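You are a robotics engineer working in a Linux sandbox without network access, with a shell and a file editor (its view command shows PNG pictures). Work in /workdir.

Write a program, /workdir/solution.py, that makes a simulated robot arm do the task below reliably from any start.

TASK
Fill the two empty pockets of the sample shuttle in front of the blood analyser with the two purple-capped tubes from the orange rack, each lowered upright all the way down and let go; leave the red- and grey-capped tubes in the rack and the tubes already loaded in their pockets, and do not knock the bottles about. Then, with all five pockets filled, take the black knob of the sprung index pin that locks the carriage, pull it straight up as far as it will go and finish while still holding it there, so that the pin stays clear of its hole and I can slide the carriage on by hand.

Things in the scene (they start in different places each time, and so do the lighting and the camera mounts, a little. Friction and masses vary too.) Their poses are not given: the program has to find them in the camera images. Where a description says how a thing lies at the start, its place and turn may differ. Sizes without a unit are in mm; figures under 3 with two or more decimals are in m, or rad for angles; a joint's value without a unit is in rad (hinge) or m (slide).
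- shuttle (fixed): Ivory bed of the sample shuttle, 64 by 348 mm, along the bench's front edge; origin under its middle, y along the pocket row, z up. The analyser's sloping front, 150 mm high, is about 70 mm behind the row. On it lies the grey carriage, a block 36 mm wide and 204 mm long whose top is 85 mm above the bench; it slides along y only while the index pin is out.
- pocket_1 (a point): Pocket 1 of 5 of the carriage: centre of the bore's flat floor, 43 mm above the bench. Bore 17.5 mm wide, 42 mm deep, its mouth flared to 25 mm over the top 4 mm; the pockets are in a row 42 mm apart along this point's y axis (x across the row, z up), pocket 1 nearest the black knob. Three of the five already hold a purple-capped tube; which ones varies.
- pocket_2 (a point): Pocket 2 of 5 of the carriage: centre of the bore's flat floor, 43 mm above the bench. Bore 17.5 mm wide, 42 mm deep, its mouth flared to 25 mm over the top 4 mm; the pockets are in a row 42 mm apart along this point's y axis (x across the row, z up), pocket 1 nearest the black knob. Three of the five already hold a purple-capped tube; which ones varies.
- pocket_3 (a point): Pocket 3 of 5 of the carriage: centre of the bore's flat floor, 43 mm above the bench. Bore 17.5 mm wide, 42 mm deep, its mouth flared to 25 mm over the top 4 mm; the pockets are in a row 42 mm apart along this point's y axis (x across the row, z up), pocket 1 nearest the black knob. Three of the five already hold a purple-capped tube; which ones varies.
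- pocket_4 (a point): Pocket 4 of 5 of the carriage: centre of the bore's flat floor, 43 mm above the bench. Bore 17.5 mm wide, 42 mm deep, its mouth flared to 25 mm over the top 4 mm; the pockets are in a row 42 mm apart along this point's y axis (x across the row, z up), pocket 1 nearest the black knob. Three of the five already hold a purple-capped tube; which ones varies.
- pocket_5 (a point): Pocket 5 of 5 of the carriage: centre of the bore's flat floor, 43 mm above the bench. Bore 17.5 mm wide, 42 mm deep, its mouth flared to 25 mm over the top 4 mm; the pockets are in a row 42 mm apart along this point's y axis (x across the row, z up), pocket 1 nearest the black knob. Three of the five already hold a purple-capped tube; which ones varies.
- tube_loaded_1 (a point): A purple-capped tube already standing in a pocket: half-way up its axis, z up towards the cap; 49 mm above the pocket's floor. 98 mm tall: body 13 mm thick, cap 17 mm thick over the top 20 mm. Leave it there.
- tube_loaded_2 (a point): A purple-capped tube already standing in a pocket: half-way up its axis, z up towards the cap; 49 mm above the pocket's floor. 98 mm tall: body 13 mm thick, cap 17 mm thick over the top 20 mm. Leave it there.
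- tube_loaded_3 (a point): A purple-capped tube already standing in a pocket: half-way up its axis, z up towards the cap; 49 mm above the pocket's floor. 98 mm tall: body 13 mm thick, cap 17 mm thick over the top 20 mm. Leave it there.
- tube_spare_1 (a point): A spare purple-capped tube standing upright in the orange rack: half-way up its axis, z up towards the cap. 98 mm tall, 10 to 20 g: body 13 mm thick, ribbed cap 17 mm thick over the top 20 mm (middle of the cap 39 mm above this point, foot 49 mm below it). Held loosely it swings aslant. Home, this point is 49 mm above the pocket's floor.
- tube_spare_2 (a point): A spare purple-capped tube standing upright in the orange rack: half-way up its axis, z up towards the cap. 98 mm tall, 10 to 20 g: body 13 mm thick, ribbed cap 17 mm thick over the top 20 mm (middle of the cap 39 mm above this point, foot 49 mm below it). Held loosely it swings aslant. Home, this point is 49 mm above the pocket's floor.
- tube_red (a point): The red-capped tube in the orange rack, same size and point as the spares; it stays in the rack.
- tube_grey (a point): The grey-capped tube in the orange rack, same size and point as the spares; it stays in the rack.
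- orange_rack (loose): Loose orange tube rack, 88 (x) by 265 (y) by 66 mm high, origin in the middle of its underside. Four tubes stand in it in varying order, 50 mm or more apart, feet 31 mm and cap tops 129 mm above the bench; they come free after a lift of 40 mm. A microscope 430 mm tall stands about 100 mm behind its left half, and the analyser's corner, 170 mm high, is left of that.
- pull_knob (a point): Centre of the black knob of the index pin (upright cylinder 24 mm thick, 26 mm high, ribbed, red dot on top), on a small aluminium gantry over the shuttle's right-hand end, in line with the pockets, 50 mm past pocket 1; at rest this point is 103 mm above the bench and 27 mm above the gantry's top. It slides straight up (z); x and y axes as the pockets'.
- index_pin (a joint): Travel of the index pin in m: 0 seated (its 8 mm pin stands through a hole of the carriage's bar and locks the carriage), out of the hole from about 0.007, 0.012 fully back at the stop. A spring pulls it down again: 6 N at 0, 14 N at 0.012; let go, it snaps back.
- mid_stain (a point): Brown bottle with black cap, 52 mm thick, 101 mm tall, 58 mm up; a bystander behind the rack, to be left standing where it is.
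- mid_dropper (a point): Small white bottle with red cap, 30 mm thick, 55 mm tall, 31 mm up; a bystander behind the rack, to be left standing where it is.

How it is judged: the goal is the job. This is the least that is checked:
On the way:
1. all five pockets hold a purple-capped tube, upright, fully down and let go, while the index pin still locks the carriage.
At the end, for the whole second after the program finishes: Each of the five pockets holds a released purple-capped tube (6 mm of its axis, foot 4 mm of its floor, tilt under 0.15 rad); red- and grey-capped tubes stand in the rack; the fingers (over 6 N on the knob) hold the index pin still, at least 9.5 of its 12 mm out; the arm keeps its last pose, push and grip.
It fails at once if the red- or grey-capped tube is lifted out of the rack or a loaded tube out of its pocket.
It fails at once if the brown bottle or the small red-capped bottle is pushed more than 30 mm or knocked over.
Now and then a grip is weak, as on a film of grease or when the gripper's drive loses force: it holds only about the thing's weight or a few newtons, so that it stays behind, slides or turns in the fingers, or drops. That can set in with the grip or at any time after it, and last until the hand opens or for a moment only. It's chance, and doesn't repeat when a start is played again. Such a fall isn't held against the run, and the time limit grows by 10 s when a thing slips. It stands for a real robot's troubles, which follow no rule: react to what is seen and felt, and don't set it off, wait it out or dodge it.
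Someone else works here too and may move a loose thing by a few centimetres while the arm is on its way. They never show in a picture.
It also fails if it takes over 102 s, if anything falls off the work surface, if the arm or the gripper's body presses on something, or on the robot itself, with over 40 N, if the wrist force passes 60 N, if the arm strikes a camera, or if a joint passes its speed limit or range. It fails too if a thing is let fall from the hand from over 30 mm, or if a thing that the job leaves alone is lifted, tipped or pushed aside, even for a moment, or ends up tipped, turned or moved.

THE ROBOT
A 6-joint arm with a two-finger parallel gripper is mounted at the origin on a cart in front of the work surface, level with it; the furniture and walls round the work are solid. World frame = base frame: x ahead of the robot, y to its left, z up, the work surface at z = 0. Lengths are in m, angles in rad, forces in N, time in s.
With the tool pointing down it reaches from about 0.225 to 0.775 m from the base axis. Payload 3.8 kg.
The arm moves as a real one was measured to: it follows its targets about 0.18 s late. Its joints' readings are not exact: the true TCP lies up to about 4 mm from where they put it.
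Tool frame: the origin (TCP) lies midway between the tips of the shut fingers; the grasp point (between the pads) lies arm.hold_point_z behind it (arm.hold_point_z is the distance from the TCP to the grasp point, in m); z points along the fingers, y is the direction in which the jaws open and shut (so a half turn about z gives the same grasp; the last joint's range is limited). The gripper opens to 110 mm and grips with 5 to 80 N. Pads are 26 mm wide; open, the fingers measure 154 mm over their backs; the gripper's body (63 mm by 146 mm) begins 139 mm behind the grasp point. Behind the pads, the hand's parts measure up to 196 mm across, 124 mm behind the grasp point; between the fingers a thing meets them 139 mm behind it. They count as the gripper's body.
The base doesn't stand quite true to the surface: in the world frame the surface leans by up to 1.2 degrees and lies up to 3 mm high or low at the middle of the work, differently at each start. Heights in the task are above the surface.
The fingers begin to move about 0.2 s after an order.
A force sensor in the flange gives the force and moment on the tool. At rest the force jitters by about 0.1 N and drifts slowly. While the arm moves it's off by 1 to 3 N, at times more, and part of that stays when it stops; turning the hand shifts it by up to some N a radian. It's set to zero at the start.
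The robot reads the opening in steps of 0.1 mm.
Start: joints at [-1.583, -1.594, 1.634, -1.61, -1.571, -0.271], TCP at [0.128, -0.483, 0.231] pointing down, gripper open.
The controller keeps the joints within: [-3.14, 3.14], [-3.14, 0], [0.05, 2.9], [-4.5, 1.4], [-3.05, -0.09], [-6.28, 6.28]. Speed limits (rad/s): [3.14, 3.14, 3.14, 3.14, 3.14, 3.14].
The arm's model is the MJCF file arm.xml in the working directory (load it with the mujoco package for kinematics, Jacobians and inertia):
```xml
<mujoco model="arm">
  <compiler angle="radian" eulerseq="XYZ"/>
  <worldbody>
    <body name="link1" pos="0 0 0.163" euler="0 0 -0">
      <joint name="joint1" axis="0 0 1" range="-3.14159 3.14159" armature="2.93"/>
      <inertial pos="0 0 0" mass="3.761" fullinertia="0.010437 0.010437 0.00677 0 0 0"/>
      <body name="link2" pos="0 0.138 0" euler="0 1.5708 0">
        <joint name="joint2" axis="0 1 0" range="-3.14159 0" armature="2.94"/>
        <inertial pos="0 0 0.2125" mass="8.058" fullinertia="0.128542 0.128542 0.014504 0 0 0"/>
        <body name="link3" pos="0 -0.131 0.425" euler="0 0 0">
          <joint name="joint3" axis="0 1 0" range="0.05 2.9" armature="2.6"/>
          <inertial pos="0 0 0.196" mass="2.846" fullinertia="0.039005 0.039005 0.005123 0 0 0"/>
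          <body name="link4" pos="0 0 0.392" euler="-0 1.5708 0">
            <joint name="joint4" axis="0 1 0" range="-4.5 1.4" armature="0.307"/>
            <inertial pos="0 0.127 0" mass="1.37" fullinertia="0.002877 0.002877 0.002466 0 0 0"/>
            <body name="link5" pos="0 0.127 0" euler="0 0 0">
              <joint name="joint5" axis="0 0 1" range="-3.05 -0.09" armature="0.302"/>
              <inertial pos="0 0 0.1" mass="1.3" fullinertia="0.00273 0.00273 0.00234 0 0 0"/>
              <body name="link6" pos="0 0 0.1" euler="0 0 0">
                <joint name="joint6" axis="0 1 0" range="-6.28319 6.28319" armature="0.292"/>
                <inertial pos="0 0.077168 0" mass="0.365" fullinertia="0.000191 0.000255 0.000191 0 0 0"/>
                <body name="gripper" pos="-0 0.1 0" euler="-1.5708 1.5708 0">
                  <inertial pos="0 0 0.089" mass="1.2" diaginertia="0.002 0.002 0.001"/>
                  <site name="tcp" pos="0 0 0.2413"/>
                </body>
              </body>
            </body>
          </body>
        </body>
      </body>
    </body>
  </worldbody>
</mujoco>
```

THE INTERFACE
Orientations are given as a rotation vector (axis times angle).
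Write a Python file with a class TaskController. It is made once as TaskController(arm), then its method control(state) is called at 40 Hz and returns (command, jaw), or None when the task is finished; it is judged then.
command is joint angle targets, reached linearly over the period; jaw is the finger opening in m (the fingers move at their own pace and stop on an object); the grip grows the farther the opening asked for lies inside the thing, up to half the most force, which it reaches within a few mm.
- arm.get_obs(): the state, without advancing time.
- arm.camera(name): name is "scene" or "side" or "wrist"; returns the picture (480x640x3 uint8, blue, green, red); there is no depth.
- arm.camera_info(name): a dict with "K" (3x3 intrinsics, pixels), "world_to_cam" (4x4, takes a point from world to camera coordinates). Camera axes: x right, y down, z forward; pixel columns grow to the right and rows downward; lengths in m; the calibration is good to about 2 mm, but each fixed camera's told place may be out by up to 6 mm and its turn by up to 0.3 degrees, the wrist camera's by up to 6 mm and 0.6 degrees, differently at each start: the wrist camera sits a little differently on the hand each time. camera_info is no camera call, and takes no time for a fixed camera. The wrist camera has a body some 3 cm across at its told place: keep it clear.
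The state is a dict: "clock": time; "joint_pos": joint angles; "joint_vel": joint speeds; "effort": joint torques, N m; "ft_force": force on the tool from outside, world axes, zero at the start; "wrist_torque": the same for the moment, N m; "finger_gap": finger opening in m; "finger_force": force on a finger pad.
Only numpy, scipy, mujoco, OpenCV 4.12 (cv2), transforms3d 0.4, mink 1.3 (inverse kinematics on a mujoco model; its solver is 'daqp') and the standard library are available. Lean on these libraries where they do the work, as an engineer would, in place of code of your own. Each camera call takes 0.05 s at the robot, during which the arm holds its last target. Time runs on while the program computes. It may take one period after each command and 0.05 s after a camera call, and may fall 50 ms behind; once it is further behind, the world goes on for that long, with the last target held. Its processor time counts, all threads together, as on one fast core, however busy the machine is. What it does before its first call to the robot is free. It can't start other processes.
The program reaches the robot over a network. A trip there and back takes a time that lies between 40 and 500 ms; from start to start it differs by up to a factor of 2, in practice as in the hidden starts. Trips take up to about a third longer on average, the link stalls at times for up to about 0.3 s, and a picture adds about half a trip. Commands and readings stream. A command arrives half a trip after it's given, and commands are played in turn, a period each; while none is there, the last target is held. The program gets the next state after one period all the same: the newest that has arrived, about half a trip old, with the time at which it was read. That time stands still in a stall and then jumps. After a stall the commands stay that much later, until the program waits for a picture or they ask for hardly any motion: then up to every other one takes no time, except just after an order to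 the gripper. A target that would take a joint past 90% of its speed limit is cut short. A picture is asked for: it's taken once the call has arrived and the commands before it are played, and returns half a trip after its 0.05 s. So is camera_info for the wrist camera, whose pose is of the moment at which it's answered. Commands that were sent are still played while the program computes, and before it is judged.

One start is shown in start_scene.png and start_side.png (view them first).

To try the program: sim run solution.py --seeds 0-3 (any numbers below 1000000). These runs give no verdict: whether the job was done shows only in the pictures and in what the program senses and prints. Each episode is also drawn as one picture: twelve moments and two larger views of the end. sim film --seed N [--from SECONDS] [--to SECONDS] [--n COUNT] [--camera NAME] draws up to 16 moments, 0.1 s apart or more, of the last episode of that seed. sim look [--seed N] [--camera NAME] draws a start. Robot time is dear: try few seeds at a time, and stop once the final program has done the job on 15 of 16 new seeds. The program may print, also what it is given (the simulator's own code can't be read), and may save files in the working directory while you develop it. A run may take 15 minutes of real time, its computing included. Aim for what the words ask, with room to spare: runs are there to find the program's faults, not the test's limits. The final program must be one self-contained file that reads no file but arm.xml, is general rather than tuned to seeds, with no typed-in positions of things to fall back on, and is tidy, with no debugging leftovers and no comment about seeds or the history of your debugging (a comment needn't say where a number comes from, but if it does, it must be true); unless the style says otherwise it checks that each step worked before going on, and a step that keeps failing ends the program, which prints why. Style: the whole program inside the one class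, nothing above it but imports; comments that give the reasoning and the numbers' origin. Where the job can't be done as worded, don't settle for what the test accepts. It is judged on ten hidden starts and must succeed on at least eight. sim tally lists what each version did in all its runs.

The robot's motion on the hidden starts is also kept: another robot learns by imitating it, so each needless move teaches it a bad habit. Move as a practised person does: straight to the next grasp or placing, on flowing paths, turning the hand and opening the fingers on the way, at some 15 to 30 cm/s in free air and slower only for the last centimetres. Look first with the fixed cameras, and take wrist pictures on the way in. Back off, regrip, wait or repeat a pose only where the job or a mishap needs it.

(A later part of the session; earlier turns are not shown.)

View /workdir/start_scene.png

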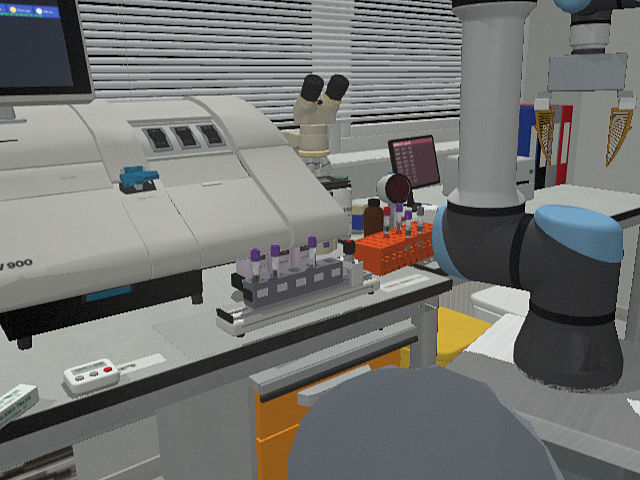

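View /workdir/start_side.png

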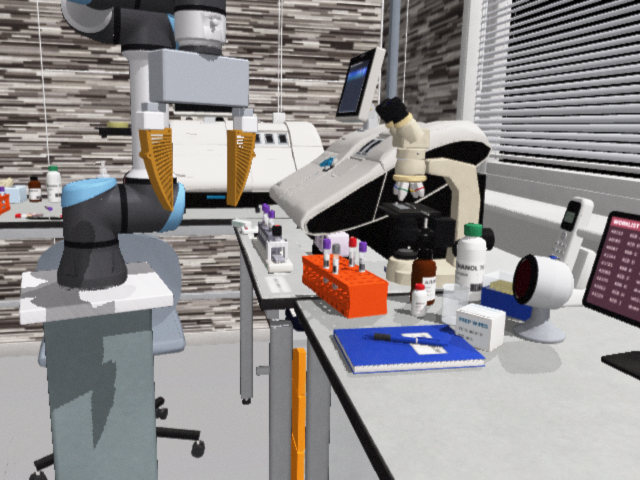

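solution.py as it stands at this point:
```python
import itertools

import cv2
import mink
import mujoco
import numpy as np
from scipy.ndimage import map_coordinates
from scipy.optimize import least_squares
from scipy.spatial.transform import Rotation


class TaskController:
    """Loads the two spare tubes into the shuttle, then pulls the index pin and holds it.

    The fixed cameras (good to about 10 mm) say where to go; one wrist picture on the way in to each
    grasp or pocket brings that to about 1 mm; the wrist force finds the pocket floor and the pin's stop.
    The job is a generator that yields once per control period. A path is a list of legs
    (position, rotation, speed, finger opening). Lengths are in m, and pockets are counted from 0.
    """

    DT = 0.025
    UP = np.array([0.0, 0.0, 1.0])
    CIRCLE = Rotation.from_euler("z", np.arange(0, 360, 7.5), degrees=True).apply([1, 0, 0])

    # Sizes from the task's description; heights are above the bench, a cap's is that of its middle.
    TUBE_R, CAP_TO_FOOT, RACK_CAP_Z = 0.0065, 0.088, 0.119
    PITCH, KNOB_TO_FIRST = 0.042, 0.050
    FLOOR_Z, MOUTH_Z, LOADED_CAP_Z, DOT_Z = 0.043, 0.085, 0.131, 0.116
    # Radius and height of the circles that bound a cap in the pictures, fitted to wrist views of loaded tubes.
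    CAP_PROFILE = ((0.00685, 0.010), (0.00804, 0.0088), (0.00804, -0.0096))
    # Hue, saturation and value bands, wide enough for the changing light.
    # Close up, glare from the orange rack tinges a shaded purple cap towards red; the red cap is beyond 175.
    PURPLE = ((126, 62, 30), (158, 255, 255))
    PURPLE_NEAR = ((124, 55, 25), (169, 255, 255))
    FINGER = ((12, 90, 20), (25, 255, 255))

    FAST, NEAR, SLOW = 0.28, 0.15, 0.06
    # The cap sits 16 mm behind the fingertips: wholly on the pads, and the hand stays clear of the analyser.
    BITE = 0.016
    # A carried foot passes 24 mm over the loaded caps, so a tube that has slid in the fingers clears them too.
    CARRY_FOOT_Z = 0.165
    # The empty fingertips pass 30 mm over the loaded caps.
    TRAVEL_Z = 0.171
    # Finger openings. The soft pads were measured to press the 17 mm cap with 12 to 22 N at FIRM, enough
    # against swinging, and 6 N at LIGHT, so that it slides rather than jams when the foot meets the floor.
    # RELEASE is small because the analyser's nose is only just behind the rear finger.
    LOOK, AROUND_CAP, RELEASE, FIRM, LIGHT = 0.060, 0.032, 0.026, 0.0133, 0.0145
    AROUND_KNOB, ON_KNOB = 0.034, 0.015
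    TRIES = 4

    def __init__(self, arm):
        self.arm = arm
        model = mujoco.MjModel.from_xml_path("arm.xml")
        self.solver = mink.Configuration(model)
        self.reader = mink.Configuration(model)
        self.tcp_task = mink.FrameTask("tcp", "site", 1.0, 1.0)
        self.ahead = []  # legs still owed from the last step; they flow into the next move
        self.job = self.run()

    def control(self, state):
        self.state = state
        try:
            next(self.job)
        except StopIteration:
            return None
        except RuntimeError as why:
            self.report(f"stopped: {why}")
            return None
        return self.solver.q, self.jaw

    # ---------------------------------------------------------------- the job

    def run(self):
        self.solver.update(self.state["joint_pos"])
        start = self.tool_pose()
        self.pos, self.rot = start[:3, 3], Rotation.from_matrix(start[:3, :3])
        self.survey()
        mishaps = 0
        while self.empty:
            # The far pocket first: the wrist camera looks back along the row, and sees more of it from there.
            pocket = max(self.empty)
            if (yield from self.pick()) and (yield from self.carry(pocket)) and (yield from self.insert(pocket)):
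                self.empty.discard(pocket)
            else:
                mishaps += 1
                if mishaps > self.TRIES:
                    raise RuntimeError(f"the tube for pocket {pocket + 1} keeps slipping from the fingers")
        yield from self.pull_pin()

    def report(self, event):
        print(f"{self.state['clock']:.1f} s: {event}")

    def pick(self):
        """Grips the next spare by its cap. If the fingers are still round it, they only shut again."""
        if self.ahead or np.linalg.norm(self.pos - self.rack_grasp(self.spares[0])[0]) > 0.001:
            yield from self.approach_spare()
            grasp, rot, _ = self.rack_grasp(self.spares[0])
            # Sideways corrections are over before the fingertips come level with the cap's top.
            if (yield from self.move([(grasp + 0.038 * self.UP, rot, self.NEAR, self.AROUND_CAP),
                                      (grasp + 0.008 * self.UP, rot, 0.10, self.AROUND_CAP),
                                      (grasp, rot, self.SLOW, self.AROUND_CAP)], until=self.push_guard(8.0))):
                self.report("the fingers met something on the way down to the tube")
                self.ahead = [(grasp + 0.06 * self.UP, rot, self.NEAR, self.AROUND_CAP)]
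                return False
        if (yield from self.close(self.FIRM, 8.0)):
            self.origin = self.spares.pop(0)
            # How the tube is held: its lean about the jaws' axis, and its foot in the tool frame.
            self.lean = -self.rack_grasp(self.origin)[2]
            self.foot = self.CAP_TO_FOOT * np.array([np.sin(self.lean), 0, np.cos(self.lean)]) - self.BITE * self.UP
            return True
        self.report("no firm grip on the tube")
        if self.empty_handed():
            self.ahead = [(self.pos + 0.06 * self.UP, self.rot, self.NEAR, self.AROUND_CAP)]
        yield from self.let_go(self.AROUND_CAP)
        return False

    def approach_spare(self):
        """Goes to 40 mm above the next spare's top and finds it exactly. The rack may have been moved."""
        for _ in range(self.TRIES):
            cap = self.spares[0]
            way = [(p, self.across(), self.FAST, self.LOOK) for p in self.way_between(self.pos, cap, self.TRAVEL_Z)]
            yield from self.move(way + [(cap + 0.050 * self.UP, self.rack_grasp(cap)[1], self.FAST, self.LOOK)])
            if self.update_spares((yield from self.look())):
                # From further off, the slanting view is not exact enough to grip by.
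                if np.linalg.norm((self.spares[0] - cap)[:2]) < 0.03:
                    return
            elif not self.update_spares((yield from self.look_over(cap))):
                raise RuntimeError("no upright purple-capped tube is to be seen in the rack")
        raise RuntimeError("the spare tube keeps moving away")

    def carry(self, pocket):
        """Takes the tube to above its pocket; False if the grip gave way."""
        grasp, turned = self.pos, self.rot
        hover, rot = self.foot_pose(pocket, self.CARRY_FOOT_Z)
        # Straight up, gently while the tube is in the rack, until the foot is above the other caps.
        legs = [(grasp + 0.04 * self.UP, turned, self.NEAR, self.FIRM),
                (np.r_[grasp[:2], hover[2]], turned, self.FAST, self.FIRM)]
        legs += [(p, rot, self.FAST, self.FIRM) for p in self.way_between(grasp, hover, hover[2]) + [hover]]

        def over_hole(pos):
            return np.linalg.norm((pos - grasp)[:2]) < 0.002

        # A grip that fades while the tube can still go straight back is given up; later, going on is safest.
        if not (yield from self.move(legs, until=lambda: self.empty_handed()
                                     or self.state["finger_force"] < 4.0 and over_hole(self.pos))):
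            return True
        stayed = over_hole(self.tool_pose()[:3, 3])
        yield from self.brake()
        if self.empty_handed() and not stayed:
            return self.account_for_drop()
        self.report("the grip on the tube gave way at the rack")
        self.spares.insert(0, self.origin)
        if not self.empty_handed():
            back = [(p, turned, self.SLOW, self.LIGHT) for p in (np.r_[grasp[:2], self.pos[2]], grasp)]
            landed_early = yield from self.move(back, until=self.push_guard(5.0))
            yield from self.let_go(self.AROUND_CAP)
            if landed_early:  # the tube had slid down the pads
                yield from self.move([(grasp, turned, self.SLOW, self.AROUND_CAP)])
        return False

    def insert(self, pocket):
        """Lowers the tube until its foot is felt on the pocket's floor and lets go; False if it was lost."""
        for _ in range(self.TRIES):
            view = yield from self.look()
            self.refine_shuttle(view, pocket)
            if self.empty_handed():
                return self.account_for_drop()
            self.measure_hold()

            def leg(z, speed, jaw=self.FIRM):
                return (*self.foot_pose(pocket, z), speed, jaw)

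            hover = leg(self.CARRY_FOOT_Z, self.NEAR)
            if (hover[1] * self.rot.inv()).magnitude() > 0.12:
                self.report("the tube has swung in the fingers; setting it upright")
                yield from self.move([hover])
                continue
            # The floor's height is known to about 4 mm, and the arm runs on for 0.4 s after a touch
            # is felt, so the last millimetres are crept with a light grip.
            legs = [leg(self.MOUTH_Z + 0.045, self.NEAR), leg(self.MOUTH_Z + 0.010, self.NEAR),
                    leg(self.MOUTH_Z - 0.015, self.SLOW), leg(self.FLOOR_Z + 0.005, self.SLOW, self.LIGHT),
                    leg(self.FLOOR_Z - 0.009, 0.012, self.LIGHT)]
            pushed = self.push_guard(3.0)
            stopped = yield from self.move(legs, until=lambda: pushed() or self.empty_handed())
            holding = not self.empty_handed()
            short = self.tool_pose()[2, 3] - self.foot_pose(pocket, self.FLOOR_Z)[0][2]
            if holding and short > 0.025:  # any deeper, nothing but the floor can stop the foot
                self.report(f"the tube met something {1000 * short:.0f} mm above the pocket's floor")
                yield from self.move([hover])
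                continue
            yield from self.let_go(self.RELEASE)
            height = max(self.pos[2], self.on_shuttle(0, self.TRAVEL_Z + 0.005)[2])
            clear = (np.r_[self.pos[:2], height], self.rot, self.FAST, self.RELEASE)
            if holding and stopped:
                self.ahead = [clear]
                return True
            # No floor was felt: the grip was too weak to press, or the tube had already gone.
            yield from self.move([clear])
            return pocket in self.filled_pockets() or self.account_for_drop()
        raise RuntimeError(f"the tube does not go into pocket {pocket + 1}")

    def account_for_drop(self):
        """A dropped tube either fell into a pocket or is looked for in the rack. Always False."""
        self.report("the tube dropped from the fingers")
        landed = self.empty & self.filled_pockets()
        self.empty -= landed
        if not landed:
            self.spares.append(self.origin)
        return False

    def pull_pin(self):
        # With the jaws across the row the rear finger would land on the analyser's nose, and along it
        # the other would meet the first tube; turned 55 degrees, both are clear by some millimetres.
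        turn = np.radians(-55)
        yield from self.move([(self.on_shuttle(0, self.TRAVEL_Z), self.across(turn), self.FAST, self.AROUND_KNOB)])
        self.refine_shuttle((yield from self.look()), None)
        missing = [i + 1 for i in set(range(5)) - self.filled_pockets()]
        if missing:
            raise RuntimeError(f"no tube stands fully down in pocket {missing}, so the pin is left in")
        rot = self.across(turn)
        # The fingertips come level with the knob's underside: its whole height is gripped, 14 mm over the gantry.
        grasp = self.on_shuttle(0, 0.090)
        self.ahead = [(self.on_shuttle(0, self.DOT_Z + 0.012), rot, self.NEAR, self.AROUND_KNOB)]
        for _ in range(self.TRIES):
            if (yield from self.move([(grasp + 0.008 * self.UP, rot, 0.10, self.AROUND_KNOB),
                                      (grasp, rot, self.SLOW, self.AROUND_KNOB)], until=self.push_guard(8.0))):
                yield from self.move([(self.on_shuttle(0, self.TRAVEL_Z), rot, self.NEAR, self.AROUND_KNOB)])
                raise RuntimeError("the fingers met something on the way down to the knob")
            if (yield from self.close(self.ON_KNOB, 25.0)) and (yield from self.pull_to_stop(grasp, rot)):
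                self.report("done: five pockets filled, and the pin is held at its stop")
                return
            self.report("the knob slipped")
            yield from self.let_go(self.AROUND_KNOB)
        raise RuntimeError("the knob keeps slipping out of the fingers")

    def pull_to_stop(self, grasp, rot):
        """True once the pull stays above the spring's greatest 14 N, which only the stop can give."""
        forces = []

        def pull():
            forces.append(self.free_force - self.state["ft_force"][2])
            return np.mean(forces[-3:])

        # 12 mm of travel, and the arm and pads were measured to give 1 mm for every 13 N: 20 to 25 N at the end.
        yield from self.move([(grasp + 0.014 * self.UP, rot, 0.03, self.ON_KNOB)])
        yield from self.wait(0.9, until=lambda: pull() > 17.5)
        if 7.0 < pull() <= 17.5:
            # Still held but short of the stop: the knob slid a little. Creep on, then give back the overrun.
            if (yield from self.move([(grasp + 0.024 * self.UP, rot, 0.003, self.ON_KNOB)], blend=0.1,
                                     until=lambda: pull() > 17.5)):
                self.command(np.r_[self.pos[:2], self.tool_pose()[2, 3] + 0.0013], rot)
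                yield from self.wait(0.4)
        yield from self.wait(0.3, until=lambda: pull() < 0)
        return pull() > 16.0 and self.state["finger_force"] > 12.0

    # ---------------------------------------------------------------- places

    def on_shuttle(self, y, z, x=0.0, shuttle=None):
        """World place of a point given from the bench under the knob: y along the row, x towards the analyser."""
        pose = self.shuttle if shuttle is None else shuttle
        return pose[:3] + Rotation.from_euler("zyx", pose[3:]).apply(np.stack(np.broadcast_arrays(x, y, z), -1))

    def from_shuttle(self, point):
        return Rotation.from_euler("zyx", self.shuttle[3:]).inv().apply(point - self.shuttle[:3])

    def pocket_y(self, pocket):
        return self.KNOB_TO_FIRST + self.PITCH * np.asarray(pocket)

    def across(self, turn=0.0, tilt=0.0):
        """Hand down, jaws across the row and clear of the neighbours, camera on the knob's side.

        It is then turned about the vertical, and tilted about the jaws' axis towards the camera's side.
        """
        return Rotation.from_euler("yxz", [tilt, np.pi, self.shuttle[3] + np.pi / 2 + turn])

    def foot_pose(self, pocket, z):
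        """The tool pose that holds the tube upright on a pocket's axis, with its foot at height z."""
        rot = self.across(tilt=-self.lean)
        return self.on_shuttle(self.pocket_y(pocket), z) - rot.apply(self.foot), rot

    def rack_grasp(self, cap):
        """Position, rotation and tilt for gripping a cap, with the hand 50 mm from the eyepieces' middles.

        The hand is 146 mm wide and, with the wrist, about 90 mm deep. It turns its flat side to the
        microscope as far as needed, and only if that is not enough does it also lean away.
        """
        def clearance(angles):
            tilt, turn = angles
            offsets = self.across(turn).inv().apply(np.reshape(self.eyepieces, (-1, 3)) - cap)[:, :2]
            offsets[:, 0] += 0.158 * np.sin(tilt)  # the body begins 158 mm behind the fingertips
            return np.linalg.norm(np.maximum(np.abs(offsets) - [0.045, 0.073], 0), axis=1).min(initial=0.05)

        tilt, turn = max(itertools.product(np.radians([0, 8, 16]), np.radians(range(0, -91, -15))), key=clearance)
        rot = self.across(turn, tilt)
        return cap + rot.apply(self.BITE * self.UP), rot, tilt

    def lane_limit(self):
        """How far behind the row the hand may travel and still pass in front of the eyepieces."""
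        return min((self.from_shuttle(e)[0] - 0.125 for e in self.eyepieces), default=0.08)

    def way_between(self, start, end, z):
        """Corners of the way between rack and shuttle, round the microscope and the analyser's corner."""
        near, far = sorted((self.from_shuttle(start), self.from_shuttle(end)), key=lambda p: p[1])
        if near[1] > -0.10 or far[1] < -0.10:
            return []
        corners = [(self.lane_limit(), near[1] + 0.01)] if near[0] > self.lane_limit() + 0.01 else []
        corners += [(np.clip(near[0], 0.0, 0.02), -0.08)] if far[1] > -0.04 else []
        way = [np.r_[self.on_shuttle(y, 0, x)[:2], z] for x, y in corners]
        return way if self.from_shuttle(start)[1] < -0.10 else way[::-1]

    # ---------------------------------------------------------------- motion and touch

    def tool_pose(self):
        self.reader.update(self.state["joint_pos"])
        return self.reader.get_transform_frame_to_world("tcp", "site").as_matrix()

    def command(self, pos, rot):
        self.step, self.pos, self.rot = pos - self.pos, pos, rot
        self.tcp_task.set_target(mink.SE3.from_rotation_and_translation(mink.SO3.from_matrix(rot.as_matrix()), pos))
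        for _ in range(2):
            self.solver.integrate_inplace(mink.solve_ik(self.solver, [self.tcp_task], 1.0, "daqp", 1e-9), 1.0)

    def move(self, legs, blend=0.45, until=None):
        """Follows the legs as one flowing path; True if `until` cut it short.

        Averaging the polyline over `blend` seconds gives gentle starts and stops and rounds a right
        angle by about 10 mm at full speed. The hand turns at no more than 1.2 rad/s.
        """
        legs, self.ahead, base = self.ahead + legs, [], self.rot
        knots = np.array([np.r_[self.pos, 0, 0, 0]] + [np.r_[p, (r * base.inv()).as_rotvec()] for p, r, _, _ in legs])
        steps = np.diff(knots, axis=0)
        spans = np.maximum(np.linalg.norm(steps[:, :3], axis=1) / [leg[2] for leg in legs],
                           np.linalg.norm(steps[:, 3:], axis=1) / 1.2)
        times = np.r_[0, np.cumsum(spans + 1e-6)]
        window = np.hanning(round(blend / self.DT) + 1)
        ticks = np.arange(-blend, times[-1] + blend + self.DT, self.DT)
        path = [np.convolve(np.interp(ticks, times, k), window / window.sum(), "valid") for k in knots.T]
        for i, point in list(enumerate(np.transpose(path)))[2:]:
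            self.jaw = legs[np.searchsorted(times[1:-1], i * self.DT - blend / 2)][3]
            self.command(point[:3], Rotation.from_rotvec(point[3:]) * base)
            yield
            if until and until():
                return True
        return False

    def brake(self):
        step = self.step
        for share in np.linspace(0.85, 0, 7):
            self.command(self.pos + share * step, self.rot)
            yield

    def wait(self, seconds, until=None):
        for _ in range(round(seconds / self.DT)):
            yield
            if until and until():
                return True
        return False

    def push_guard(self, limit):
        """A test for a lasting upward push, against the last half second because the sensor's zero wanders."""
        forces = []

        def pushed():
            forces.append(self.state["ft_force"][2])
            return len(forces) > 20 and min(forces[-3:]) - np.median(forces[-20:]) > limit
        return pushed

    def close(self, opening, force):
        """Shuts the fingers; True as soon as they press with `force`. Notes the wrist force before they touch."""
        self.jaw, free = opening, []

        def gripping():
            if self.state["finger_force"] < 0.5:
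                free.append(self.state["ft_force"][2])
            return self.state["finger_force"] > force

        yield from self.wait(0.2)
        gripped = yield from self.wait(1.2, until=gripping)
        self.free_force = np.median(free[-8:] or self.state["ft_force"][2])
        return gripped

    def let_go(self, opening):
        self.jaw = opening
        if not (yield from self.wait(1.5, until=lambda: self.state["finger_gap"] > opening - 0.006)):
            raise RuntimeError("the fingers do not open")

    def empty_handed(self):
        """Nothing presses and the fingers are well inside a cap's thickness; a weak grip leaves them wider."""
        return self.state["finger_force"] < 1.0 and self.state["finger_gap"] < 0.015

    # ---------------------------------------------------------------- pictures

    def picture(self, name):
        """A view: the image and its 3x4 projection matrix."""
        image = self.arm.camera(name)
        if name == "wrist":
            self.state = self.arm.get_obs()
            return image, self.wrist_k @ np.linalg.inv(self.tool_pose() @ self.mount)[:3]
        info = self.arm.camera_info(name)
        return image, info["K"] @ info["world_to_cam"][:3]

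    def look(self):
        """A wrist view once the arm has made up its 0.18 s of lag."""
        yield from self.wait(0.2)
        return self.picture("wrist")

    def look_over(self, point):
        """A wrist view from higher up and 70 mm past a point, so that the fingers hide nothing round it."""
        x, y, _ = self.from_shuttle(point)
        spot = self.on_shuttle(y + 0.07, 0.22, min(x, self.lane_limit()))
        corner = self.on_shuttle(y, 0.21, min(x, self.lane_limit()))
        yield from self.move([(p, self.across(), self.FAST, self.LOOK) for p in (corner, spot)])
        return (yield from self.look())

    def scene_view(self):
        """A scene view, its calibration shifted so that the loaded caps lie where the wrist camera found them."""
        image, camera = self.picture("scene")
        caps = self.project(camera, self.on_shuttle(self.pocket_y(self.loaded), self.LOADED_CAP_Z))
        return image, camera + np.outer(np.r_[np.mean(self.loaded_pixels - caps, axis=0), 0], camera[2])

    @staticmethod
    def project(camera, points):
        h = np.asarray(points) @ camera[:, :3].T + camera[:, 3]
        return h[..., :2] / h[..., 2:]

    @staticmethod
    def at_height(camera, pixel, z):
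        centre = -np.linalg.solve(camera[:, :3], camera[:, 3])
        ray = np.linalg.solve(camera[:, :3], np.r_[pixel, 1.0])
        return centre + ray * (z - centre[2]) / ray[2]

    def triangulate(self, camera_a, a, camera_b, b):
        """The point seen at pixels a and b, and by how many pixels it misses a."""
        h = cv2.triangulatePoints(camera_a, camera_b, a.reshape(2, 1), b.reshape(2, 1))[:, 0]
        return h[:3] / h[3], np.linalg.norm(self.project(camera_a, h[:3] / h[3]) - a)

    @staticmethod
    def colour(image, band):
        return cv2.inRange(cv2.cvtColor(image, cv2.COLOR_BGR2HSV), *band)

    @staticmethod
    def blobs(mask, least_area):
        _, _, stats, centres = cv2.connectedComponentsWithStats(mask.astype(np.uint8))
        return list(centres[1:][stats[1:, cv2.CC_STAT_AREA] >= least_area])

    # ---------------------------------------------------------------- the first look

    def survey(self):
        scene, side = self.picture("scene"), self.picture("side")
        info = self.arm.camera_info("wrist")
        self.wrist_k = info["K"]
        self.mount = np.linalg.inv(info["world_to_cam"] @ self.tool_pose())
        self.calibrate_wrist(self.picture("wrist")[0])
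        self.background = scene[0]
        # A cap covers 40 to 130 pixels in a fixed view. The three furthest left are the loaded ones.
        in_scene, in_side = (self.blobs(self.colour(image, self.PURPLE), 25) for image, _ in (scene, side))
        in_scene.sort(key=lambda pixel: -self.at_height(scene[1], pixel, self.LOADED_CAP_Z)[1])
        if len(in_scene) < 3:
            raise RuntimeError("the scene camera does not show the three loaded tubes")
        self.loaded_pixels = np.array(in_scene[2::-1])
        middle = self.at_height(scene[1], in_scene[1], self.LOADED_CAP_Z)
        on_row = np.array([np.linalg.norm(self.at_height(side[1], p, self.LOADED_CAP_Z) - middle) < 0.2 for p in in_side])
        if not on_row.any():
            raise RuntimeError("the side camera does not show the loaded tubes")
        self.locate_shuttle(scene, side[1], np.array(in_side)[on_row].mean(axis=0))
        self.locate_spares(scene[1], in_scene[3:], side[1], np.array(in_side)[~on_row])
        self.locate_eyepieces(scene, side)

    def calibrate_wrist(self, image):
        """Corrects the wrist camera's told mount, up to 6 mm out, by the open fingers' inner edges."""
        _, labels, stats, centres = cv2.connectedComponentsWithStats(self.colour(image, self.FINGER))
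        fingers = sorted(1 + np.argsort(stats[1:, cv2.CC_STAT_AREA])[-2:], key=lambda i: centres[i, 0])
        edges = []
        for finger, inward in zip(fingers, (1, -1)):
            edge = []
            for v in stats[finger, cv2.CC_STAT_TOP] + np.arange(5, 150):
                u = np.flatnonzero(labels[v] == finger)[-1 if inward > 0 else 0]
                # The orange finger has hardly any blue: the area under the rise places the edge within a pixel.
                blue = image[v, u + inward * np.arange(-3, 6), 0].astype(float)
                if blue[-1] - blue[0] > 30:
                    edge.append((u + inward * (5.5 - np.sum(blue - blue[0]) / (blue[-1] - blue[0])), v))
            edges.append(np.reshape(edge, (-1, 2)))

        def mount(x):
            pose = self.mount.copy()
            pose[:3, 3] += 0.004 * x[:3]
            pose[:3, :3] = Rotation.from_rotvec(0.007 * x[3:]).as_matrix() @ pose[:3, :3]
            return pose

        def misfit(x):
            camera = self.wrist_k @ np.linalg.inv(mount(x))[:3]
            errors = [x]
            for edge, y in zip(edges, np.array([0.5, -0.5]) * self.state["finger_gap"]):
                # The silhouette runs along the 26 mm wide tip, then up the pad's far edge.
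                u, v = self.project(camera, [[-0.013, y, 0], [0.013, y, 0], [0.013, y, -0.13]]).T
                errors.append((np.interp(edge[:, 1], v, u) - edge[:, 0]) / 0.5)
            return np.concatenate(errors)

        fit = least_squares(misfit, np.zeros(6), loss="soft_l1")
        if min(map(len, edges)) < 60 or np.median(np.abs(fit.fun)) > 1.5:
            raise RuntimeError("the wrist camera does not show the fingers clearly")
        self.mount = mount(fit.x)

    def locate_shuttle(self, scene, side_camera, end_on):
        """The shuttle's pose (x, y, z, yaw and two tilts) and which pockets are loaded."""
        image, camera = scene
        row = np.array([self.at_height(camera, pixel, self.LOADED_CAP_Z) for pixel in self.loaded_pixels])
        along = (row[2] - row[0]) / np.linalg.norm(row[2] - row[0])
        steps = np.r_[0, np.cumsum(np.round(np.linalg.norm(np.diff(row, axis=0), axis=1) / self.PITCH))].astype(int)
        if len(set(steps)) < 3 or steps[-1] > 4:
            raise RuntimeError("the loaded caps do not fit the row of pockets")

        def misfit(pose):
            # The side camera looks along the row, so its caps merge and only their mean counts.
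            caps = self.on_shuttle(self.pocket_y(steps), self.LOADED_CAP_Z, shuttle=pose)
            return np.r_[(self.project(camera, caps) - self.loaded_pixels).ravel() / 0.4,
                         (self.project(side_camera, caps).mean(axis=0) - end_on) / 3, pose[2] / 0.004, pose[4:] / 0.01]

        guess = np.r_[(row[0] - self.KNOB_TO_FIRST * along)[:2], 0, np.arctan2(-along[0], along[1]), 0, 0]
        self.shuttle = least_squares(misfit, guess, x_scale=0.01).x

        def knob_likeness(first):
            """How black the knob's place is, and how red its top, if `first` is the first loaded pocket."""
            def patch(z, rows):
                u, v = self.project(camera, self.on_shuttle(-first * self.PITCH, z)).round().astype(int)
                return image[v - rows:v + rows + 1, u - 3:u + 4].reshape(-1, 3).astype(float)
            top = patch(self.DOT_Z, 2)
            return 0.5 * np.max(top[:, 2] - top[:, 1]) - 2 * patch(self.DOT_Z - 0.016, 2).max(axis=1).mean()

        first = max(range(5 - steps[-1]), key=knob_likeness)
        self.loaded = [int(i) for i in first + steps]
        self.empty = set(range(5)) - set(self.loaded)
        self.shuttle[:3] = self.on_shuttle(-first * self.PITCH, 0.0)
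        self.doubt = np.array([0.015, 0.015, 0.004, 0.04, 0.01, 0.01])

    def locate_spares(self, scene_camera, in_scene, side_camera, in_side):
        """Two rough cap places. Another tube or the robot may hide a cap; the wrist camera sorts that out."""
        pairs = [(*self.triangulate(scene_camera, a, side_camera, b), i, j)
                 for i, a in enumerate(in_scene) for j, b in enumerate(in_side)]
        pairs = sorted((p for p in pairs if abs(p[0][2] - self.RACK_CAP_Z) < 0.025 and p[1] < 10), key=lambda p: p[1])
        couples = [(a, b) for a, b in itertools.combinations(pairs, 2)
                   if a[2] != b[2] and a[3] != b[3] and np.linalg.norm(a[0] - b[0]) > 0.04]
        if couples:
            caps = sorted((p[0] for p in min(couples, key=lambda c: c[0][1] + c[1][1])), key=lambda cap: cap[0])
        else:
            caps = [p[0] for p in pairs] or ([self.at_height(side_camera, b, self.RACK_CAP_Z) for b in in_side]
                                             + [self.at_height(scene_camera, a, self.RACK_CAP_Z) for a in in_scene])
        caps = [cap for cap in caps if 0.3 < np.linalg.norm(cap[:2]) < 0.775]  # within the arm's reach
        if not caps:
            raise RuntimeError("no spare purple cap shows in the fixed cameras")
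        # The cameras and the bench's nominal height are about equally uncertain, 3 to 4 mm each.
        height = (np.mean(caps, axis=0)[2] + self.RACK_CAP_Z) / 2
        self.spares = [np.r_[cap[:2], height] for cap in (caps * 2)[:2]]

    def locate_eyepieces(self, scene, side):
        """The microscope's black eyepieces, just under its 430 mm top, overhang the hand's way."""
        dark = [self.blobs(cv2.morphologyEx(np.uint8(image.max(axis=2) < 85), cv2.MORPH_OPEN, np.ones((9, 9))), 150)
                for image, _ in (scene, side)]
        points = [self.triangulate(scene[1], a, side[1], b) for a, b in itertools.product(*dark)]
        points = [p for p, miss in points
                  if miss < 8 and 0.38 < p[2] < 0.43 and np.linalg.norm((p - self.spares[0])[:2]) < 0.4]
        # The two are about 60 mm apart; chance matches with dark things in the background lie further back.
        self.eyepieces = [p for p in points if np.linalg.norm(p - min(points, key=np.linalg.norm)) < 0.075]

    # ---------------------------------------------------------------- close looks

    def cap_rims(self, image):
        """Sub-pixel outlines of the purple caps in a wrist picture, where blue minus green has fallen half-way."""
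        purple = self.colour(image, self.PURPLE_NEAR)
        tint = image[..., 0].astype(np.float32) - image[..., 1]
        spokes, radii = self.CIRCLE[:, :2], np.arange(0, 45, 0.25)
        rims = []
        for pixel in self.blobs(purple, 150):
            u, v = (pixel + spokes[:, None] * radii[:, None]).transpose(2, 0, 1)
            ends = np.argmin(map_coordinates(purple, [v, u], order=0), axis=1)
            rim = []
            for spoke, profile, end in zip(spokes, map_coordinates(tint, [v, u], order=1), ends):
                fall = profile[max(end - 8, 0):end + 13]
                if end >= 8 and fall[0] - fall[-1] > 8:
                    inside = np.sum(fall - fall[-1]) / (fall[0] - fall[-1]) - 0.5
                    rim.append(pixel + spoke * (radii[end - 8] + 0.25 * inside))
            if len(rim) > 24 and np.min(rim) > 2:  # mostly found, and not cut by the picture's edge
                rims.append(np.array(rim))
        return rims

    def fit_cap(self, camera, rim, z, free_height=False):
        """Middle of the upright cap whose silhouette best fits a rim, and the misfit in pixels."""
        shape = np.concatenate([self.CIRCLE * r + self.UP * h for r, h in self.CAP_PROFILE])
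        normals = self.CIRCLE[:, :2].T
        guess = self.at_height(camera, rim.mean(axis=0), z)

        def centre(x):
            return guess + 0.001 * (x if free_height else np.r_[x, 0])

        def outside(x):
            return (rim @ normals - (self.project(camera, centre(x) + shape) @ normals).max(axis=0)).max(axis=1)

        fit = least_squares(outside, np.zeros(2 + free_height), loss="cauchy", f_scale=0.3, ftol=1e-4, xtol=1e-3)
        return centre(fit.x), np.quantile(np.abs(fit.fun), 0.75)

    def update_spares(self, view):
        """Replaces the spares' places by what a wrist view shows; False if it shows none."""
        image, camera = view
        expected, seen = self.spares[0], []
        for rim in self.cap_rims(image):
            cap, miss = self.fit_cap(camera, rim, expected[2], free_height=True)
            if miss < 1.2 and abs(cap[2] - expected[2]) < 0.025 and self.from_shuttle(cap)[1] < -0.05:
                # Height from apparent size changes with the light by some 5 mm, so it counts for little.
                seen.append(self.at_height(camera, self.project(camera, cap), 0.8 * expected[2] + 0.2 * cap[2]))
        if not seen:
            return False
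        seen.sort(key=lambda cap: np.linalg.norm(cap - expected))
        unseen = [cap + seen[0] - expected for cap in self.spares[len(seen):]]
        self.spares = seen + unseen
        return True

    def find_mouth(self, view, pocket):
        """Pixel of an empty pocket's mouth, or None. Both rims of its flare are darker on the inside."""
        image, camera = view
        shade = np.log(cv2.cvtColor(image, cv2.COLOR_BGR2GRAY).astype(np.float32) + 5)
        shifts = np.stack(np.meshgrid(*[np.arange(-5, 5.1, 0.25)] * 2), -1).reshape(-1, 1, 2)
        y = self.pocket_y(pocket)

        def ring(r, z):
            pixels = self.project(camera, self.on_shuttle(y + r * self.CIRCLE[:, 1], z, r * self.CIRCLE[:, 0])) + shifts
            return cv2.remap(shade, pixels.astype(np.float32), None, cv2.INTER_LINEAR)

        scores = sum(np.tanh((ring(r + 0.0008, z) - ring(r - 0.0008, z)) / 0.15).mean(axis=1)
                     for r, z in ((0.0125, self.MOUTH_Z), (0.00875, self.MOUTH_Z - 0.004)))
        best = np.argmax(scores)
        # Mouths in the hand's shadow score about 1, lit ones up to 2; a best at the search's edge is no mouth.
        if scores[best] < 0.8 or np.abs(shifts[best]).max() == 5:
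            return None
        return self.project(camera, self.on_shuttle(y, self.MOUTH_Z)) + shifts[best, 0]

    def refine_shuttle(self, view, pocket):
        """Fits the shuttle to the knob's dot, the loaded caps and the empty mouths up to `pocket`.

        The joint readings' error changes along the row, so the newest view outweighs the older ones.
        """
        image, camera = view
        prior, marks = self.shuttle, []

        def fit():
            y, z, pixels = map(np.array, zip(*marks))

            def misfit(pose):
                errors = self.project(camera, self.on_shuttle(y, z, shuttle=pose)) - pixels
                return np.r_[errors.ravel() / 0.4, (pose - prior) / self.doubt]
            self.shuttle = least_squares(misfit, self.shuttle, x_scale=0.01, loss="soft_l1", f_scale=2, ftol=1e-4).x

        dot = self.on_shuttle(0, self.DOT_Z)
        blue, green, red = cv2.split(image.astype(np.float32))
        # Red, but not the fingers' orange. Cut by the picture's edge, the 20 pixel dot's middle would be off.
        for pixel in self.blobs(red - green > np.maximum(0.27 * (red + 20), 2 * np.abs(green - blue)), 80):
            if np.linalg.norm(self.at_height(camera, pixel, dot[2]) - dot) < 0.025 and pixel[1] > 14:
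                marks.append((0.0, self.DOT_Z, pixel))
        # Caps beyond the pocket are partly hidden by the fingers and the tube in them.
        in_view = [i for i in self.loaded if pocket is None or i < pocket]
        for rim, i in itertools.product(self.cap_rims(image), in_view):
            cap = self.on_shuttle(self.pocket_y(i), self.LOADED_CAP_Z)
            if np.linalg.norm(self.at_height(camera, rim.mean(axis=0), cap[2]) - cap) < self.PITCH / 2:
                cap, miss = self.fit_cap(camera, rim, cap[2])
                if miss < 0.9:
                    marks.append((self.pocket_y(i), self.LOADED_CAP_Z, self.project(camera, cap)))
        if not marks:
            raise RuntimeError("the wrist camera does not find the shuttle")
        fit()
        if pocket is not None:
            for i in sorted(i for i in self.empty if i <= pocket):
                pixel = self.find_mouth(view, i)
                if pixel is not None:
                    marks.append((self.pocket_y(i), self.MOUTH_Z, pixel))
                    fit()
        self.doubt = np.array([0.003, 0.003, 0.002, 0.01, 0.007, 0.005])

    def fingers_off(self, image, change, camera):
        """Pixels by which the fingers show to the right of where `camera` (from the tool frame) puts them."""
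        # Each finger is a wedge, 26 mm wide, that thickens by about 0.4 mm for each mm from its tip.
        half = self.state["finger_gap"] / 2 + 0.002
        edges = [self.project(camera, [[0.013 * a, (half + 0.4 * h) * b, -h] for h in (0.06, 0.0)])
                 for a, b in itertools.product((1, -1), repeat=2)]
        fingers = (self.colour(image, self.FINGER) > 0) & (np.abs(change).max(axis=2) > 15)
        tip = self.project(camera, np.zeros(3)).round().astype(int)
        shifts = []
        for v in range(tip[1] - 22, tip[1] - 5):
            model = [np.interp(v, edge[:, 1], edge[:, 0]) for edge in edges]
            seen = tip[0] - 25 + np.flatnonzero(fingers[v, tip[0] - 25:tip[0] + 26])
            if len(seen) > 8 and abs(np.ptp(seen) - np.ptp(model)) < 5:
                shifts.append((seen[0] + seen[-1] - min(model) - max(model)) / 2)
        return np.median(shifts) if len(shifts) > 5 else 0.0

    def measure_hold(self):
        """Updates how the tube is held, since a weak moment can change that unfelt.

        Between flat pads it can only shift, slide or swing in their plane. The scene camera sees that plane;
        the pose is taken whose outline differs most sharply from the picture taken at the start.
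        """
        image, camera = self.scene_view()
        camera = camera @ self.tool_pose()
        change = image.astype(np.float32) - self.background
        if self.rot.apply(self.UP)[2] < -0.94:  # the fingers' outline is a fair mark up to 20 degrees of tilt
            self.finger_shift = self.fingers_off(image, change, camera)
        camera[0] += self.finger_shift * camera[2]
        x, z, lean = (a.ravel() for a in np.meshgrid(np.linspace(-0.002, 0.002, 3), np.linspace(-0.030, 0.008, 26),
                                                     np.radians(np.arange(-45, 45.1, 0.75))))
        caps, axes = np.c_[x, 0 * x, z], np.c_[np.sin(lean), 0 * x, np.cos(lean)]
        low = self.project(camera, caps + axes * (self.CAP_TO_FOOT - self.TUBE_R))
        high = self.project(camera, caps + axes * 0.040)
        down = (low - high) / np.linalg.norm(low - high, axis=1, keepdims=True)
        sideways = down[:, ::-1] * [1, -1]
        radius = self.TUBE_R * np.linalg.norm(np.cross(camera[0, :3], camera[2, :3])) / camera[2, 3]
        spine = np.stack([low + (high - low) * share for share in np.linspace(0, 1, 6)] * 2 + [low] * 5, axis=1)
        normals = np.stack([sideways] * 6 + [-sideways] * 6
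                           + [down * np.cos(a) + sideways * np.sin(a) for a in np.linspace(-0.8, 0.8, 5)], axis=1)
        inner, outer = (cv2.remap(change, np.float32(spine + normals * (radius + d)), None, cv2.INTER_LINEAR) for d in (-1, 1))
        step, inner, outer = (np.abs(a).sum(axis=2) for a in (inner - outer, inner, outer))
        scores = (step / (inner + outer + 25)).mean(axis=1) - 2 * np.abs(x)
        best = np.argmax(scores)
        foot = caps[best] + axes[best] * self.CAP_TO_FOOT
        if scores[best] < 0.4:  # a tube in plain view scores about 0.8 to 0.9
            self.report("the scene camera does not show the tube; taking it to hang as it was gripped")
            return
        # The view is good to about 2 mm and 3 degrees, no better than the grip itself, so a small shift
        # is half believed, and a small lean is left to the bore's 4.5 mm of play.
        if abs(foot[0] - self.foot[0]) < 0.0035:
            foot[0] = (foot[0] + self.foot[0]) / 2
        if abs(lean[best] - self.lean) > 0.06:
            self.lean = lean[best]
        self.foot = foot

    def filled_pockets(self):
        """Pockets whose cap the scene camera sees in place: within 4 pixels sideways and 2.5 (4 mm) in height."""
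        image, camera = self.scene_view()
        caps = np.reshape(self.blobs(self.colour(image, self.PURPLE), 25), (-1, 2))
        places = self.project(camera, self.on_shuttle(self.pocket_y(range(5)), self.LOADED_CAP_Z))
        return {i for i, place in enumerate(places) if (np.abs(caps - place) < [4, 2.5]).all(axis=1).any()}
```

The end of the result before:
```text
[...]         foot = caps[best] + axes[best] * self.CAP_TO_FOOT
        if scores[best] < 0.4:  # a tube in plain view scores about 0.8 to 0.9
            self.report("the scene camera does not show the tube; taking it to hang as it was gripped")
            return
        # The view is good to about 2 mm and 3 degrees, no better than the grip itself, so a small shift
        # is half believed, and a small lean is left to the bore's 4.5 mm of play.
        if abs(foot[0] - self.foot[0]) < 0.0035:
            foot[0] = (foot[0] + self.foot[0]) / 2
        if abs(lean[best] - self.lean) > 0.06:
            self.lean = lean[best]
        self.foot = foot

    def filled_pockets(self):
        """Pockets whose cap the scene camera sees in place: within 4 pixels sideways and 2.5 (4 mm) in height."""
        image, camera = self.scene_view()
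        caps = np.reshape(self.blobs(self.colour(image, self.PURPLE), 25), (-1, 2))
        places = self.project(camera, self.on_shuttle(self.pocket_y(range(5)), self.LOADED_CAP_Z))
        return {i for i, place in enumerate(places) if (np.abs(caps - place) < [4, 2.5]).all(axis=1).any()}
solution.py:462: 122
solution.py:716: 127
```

```bash
cd /workdir; python - <<'E'
s=open('solution.py').read()
def cut(a,b,new):
    global s
    i=s.index(a);j=s.index(b,i) if b else len(s);s=s[:i]+new+s[j:]
def rep(a,b):
    global s
    assert s.count(a)==1,(a,s.count(a));s=s.replace(a,b)
cut("    def way_between","    # ---------------------------------------------------------------- motion",'''    def way_between(self, start, end, z, rack_rot, row_rot, jaw):
        """Legs round the microscope and the analyser's corner, for a move between rack and shuttle.

        The hand turns only once it is out from beside the eyepieces.
        """
        rack, row = sorted((self.from_shuttle(start), self.from_shuttle(end)), key=lambda p: p[1])
        if rack[1] > -0.10 or row[1] < -0.10:  # both ends lie on the same side
            return []
        corners = [(self.lane_limit(), rack[1] + 0.01, rack_rot)] if rack[0] > self.lane_limit() + 0.01 else []
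        if row[1] > -0.04:  # join the row's line before the shuttle begins
            corners.append((np.clip(rack[0], 0.0, 0.02), -0.08, row_rot))
        legs = [(np.r_[self.on_shuttle(y, 0, x)[:2], z], rot, self.FAST, jaw) for x, y, rot in corners]
        return legs if self.from_shuttle(start)[1] < -0.10 else legs[::-1]

''')
rep('''            way = [(p, self.across(), self.FAST, self.LOOK) for p in self.way_between(self.pos, cap, self.TRAVEL_Z)]
            yield from self.move(way + [(cap + 0.050 * self.UP, self.rack_grasp(cap)[1], self.FAST, self.LOOK)])
''','''            rot = self.rack_grasp(cap)[1]
            way = self.way_between(self.pos, cap, self.TRAVEL_Z, rot, self.across(), self.LOOK)
            yield from self.move(way + [(cap + 0.050 * self.UP, rot, self.FAST, self.LOOK)])
''')
rep('''        legs = [(grasp + 0.04 * self.UP, turned, self.NEAR, self.FIRM),
                (np.r_[grasp[:2], hover[2]], turned, self.FAST, self.FIRM)]
        legs += [(p, rot, self.FAST, self.FIRM) for p in self.way_between(grasp, hover, hover[2]) + [hover]]
''','''        legs = [(grasp + 0.04 * self.UP, turned, self.NEAR, self.FIRM),
                (np.r_[grasp[:2], hover[2]], turned, self.FAST, self.FIRM),
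                *self.way_between(grasp, hover, hover[2], turned, rot, self.FIRM),
                (hover, rot, self.FAST, self.FIRM)]
''')
rep("yield from self.move([(p, self.across(), self.FAST, self.LOOK) for p in (corner, spot)])","yield from self.move([(corner, self.rot, self.FAST, self.LOOK), (spot, self.across(), self.FAST, self.LOOK)])")
rep('''        yield from self.wait(0.3, until=lambda: pull() < 0)
        return pull() > 16.0 and self.state["finger_force"] > 12.0
''','''        fading = yield from self.wait(0.3, until=lambda: pull() < 15.5 or self.state["finger_force"] < 12.0)
        return not fading
''')
cut("        caps = np.reshape(self.blobs(self.colour(image, self.PURPLE), 25), (-1, 2))",None,'''        rows, columns = np.nonzero(self.colour(image, self.PURPLE_NEAR))
        purple, filled = np.c_[columns, rows], set()
        for i, place in enumerate(self.project(camera, self.on_shuttle(self.pocket_y(range(5)), self.LOADED_CAP_Z))):
            offsets = purple[(np.abs(purple - place) < [8, 10]).all(axis=1)] - place
            if len(offsets) > 25 and (np.abs(offsets.mean(axis=0)) < [4, 2.5]).all():
                filled.add(i)
        return filled
''')
rep("        inner, outer = (cv2.remap(change, np.float32(spine + normals * (radius + d)), None, cv2.INTER_LINEAR) for d in (-1, 1))\n",
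"        inner, outer = (cv2.remap(change, np.float32(spine + normals * (radius + d)), None, cv2.INTER_LINEAR)\n                        for d in (-1, 1))\n        # The step is taken relative to the change, because the foot is faint against a dark background.\n")
rep("        on_row = np.array([np.linalg.norm(self.at_height(side[1], p, self.LOADED_CAP_Z) - middle) < 0.2 for p in in_side])\n",
"        on_row = np.array([np.linalg.norm(self.at_height(side[1], pixel, self.LOADED_CAP_Z) - middle) < 0.2\n                           for pixel in in_side])\n")
rep('''        missing = [i + 1 for i in set(range(5)) - self.filled_pockets()]
        if missing:
            raise RuntimeError(f"no tube stands fully down in pocket {missing}, so the pin is left in")''','''        missing = set(range(5)) - self.filled_pockets()
        if missing:
            raise RuntimeError(f"no tube stands fully down in pocket {min(missing) + 1}, so the pin is left in")''')
rep("        self.doubt = np.array([0.015,","        # How far each part of the pose may be out; it weighs this estimate against the wrist camera's.\n        self.doubt = np.array([0.015,")
rep('''        """A dropped tube either fell into a pocket or is looked for in the rack. Always False."""''','''        """A dropped tube may have fallen into a pocket, else it is looked for in the rack. Always False.

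        A tube that lies on its side is not picked up; the job then stops for want of a spare.
        """''')
open('solution.py','w').write(s)
E
cat > dev/n.py <<'E'
exec(open('solution.py').read())
import pickle,glob
c=TaskController(None);P=[];R=[];F=[]
for f in sorted(glob.glob('dev/r_*.pkl')):
    pics,log=pickle.load(open(f,'rb'))
    for n,(im,cam),st,M in pics[3:]:
        if n!='wrist':continue
        h=cv2.cvtColor(im,cv2.COLOR_BGR2HSV);hh=(h[...,0].astype(int)+90)%180+90
        if np.count_nonzero(c.colour(im,((3,180,80),(10,255,255))))<8000:continue
        k,l,s,cc=cv2.connectedComponentsWithStats(c.colour(im,c.PURPLE_NEAR))
        P+=[(np.median(h[l==i][:,0]),s[i,4]) for i in range(1,k) if s[i,4]>=40]
        m=((hh>=170)&(hh<=182)&(h[...,1]>100)).astype(np.uint8);m=cv2.morphologyEx(m,cv2.MORPH_OPEN,np.ones((7,7)))
        k,l,s,cc=cv2.connectedComponentsWithStats(m);R+=[np.median(hh[l==i]) for i in range(1,k) if s[i,4]>200]
print('purple',len(P),sorted(P)[-6:]);print('red',len(R),sorted(R)[:8])
E
python dev/n.py; python -m pyflakes solution.py 2>&1 | head; awk 'length>120{print FNR": "length}' solution.py; sed -n 275,335p solution.py
```

```text
purple 76 [(np.float64(148.0), np.int32(543)), (np.float64(148.0), np.int32(627)), (np.float64(149.0), np.int32(390)), (np.float64(149.5), np.int32(414)), (np.float64(150.0), np.int32(507)), (np.float64(152.0), np.int32(614))]
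red 93 [np.float64(179.0), np.float64(179.0), np.float64(179.0), np.float64(179.0), np.float64(179.0), np.float64(179.0), np.float64(179.0), np.float64(179.0)]
        """Hand down, jaws across the row and clear of the neighbours, camera on the knob's side.

        It is then turned about the vertical, and tilted about the jaws' axis towards the camera's side.
        """
        return Rotation.from_euler("yxz", [tilt, np.pi, self.shuttle[3] + np.pi / 2 + turn])

    def foot_pose(self, pocket, z):
        """The tool pose that holds the tube upright on a pocket's axis, with its foot at height z."""
        rot = self.across(tilt=-self.lean)
        return self.on_shuttle(self.pocket_y(pocket), z) - rot.apply(self.foot), rot

    def rack_grasp(self, cap):
        """Position, rotation and tilt for gripping a cap, with the hand 50 mm from the eyepieces' middles.

        The hand is 146 mm wide and, with the wrist, about 90 mm deep. It turns its flat side to the
        microscope as far as needed, and only if that is not enough does it also lean away.
        """
        def clearance(angles):
            tilt, turn = angles
            offsets = self.across(turn).inv().apply(np.reshape(self.eyepieces, (-1, 3)) - cap)[:, :2]
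            offsets[:, 0] += 0.158 * np.sin(tilt)  # the body begins 158 mm behind the fingertips
            return np.linalg.norm(np.maximum(np.abs(offsets) - [0.045, 0.073], 0), axis=1).min(initial=0.05)

        tilt, turn = max(itertools.product(np.radians([0, 8, 16]), np.radians(range(0, -91, -15))), key=clearance)
        rot = self.across(turn, tilt)
        return cap + rot.apply(self.BITE * self.UP), rot, tilt

    def lane_limit(self):
        """How far behind the row the hand may travel and still pass in front of the eyepieces."""
        return min((self.from_shuttle(e)[0] - 0.125 for e in self.eyepieces), default=0.08)

    def way_between(self, start, end, z, rack_rot, row_rot, jaw):
        """Legs round the microscope and the analyser's corner, for a move between rack and shuttle.

        The hand turns only once it is out from beside the eyepieces.
        """
        rack, row = sorted((self.from_shuttle(start), self.from_shuttle(end)), key=lambda p: p[1])
        if rack[1] > -0.10 or row[1] < -0.10:  # both ends lie on the same side
            return []
        corners = [(self.lane_limit(), rack[1] + 0.01, rack_rot)] if rack[0] > self.lane_limit() + 0.01 else []
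        if row[1] > -0.04:  # join the row's line before the shuttle begins
            corners.append((np.clip(rack[0], 0.0, 0.02), -0.08, row_rot))
        legs = [(np.r_[self.on_shuttle(y, 0, x)[:2], z], rot, self.FAST, jaw) for x, y, rot in corners]
        return legs if self.from_shuttle(start)[1] < -0.10 else legs[::-1]

    # ---------------------------------------------------------------- motion and touch

    def tool_pose(self):
        self.reader.update(self.state["joint_pos"])
        return self.reader.get_transform_frame_to_world("tcp", "site").as_matrix()

    def command(self, pos, rot):
        self.step, self.pos, self.rot = pos - self.pos, pos, rot
        self.tcp_task.set_target(mink.SE3.from_rotation_and_translation(mink.SO3.from_matrix(rot.as_matrix()), pos))
        for _ in range(2):
            self.solver.integrate_inplace(mink.solve_ik(self.solver, [self.tcp_task], 1.0, "daqp", 1e-9), 1.0)

    def move(self, legs, blend=0.45, until=None):
        """Follows the legs as one flowing path; True if `until` cut it short.

        Averaging the polyline over `blend` seconds gives gentle starts and stops and rounds a right
```

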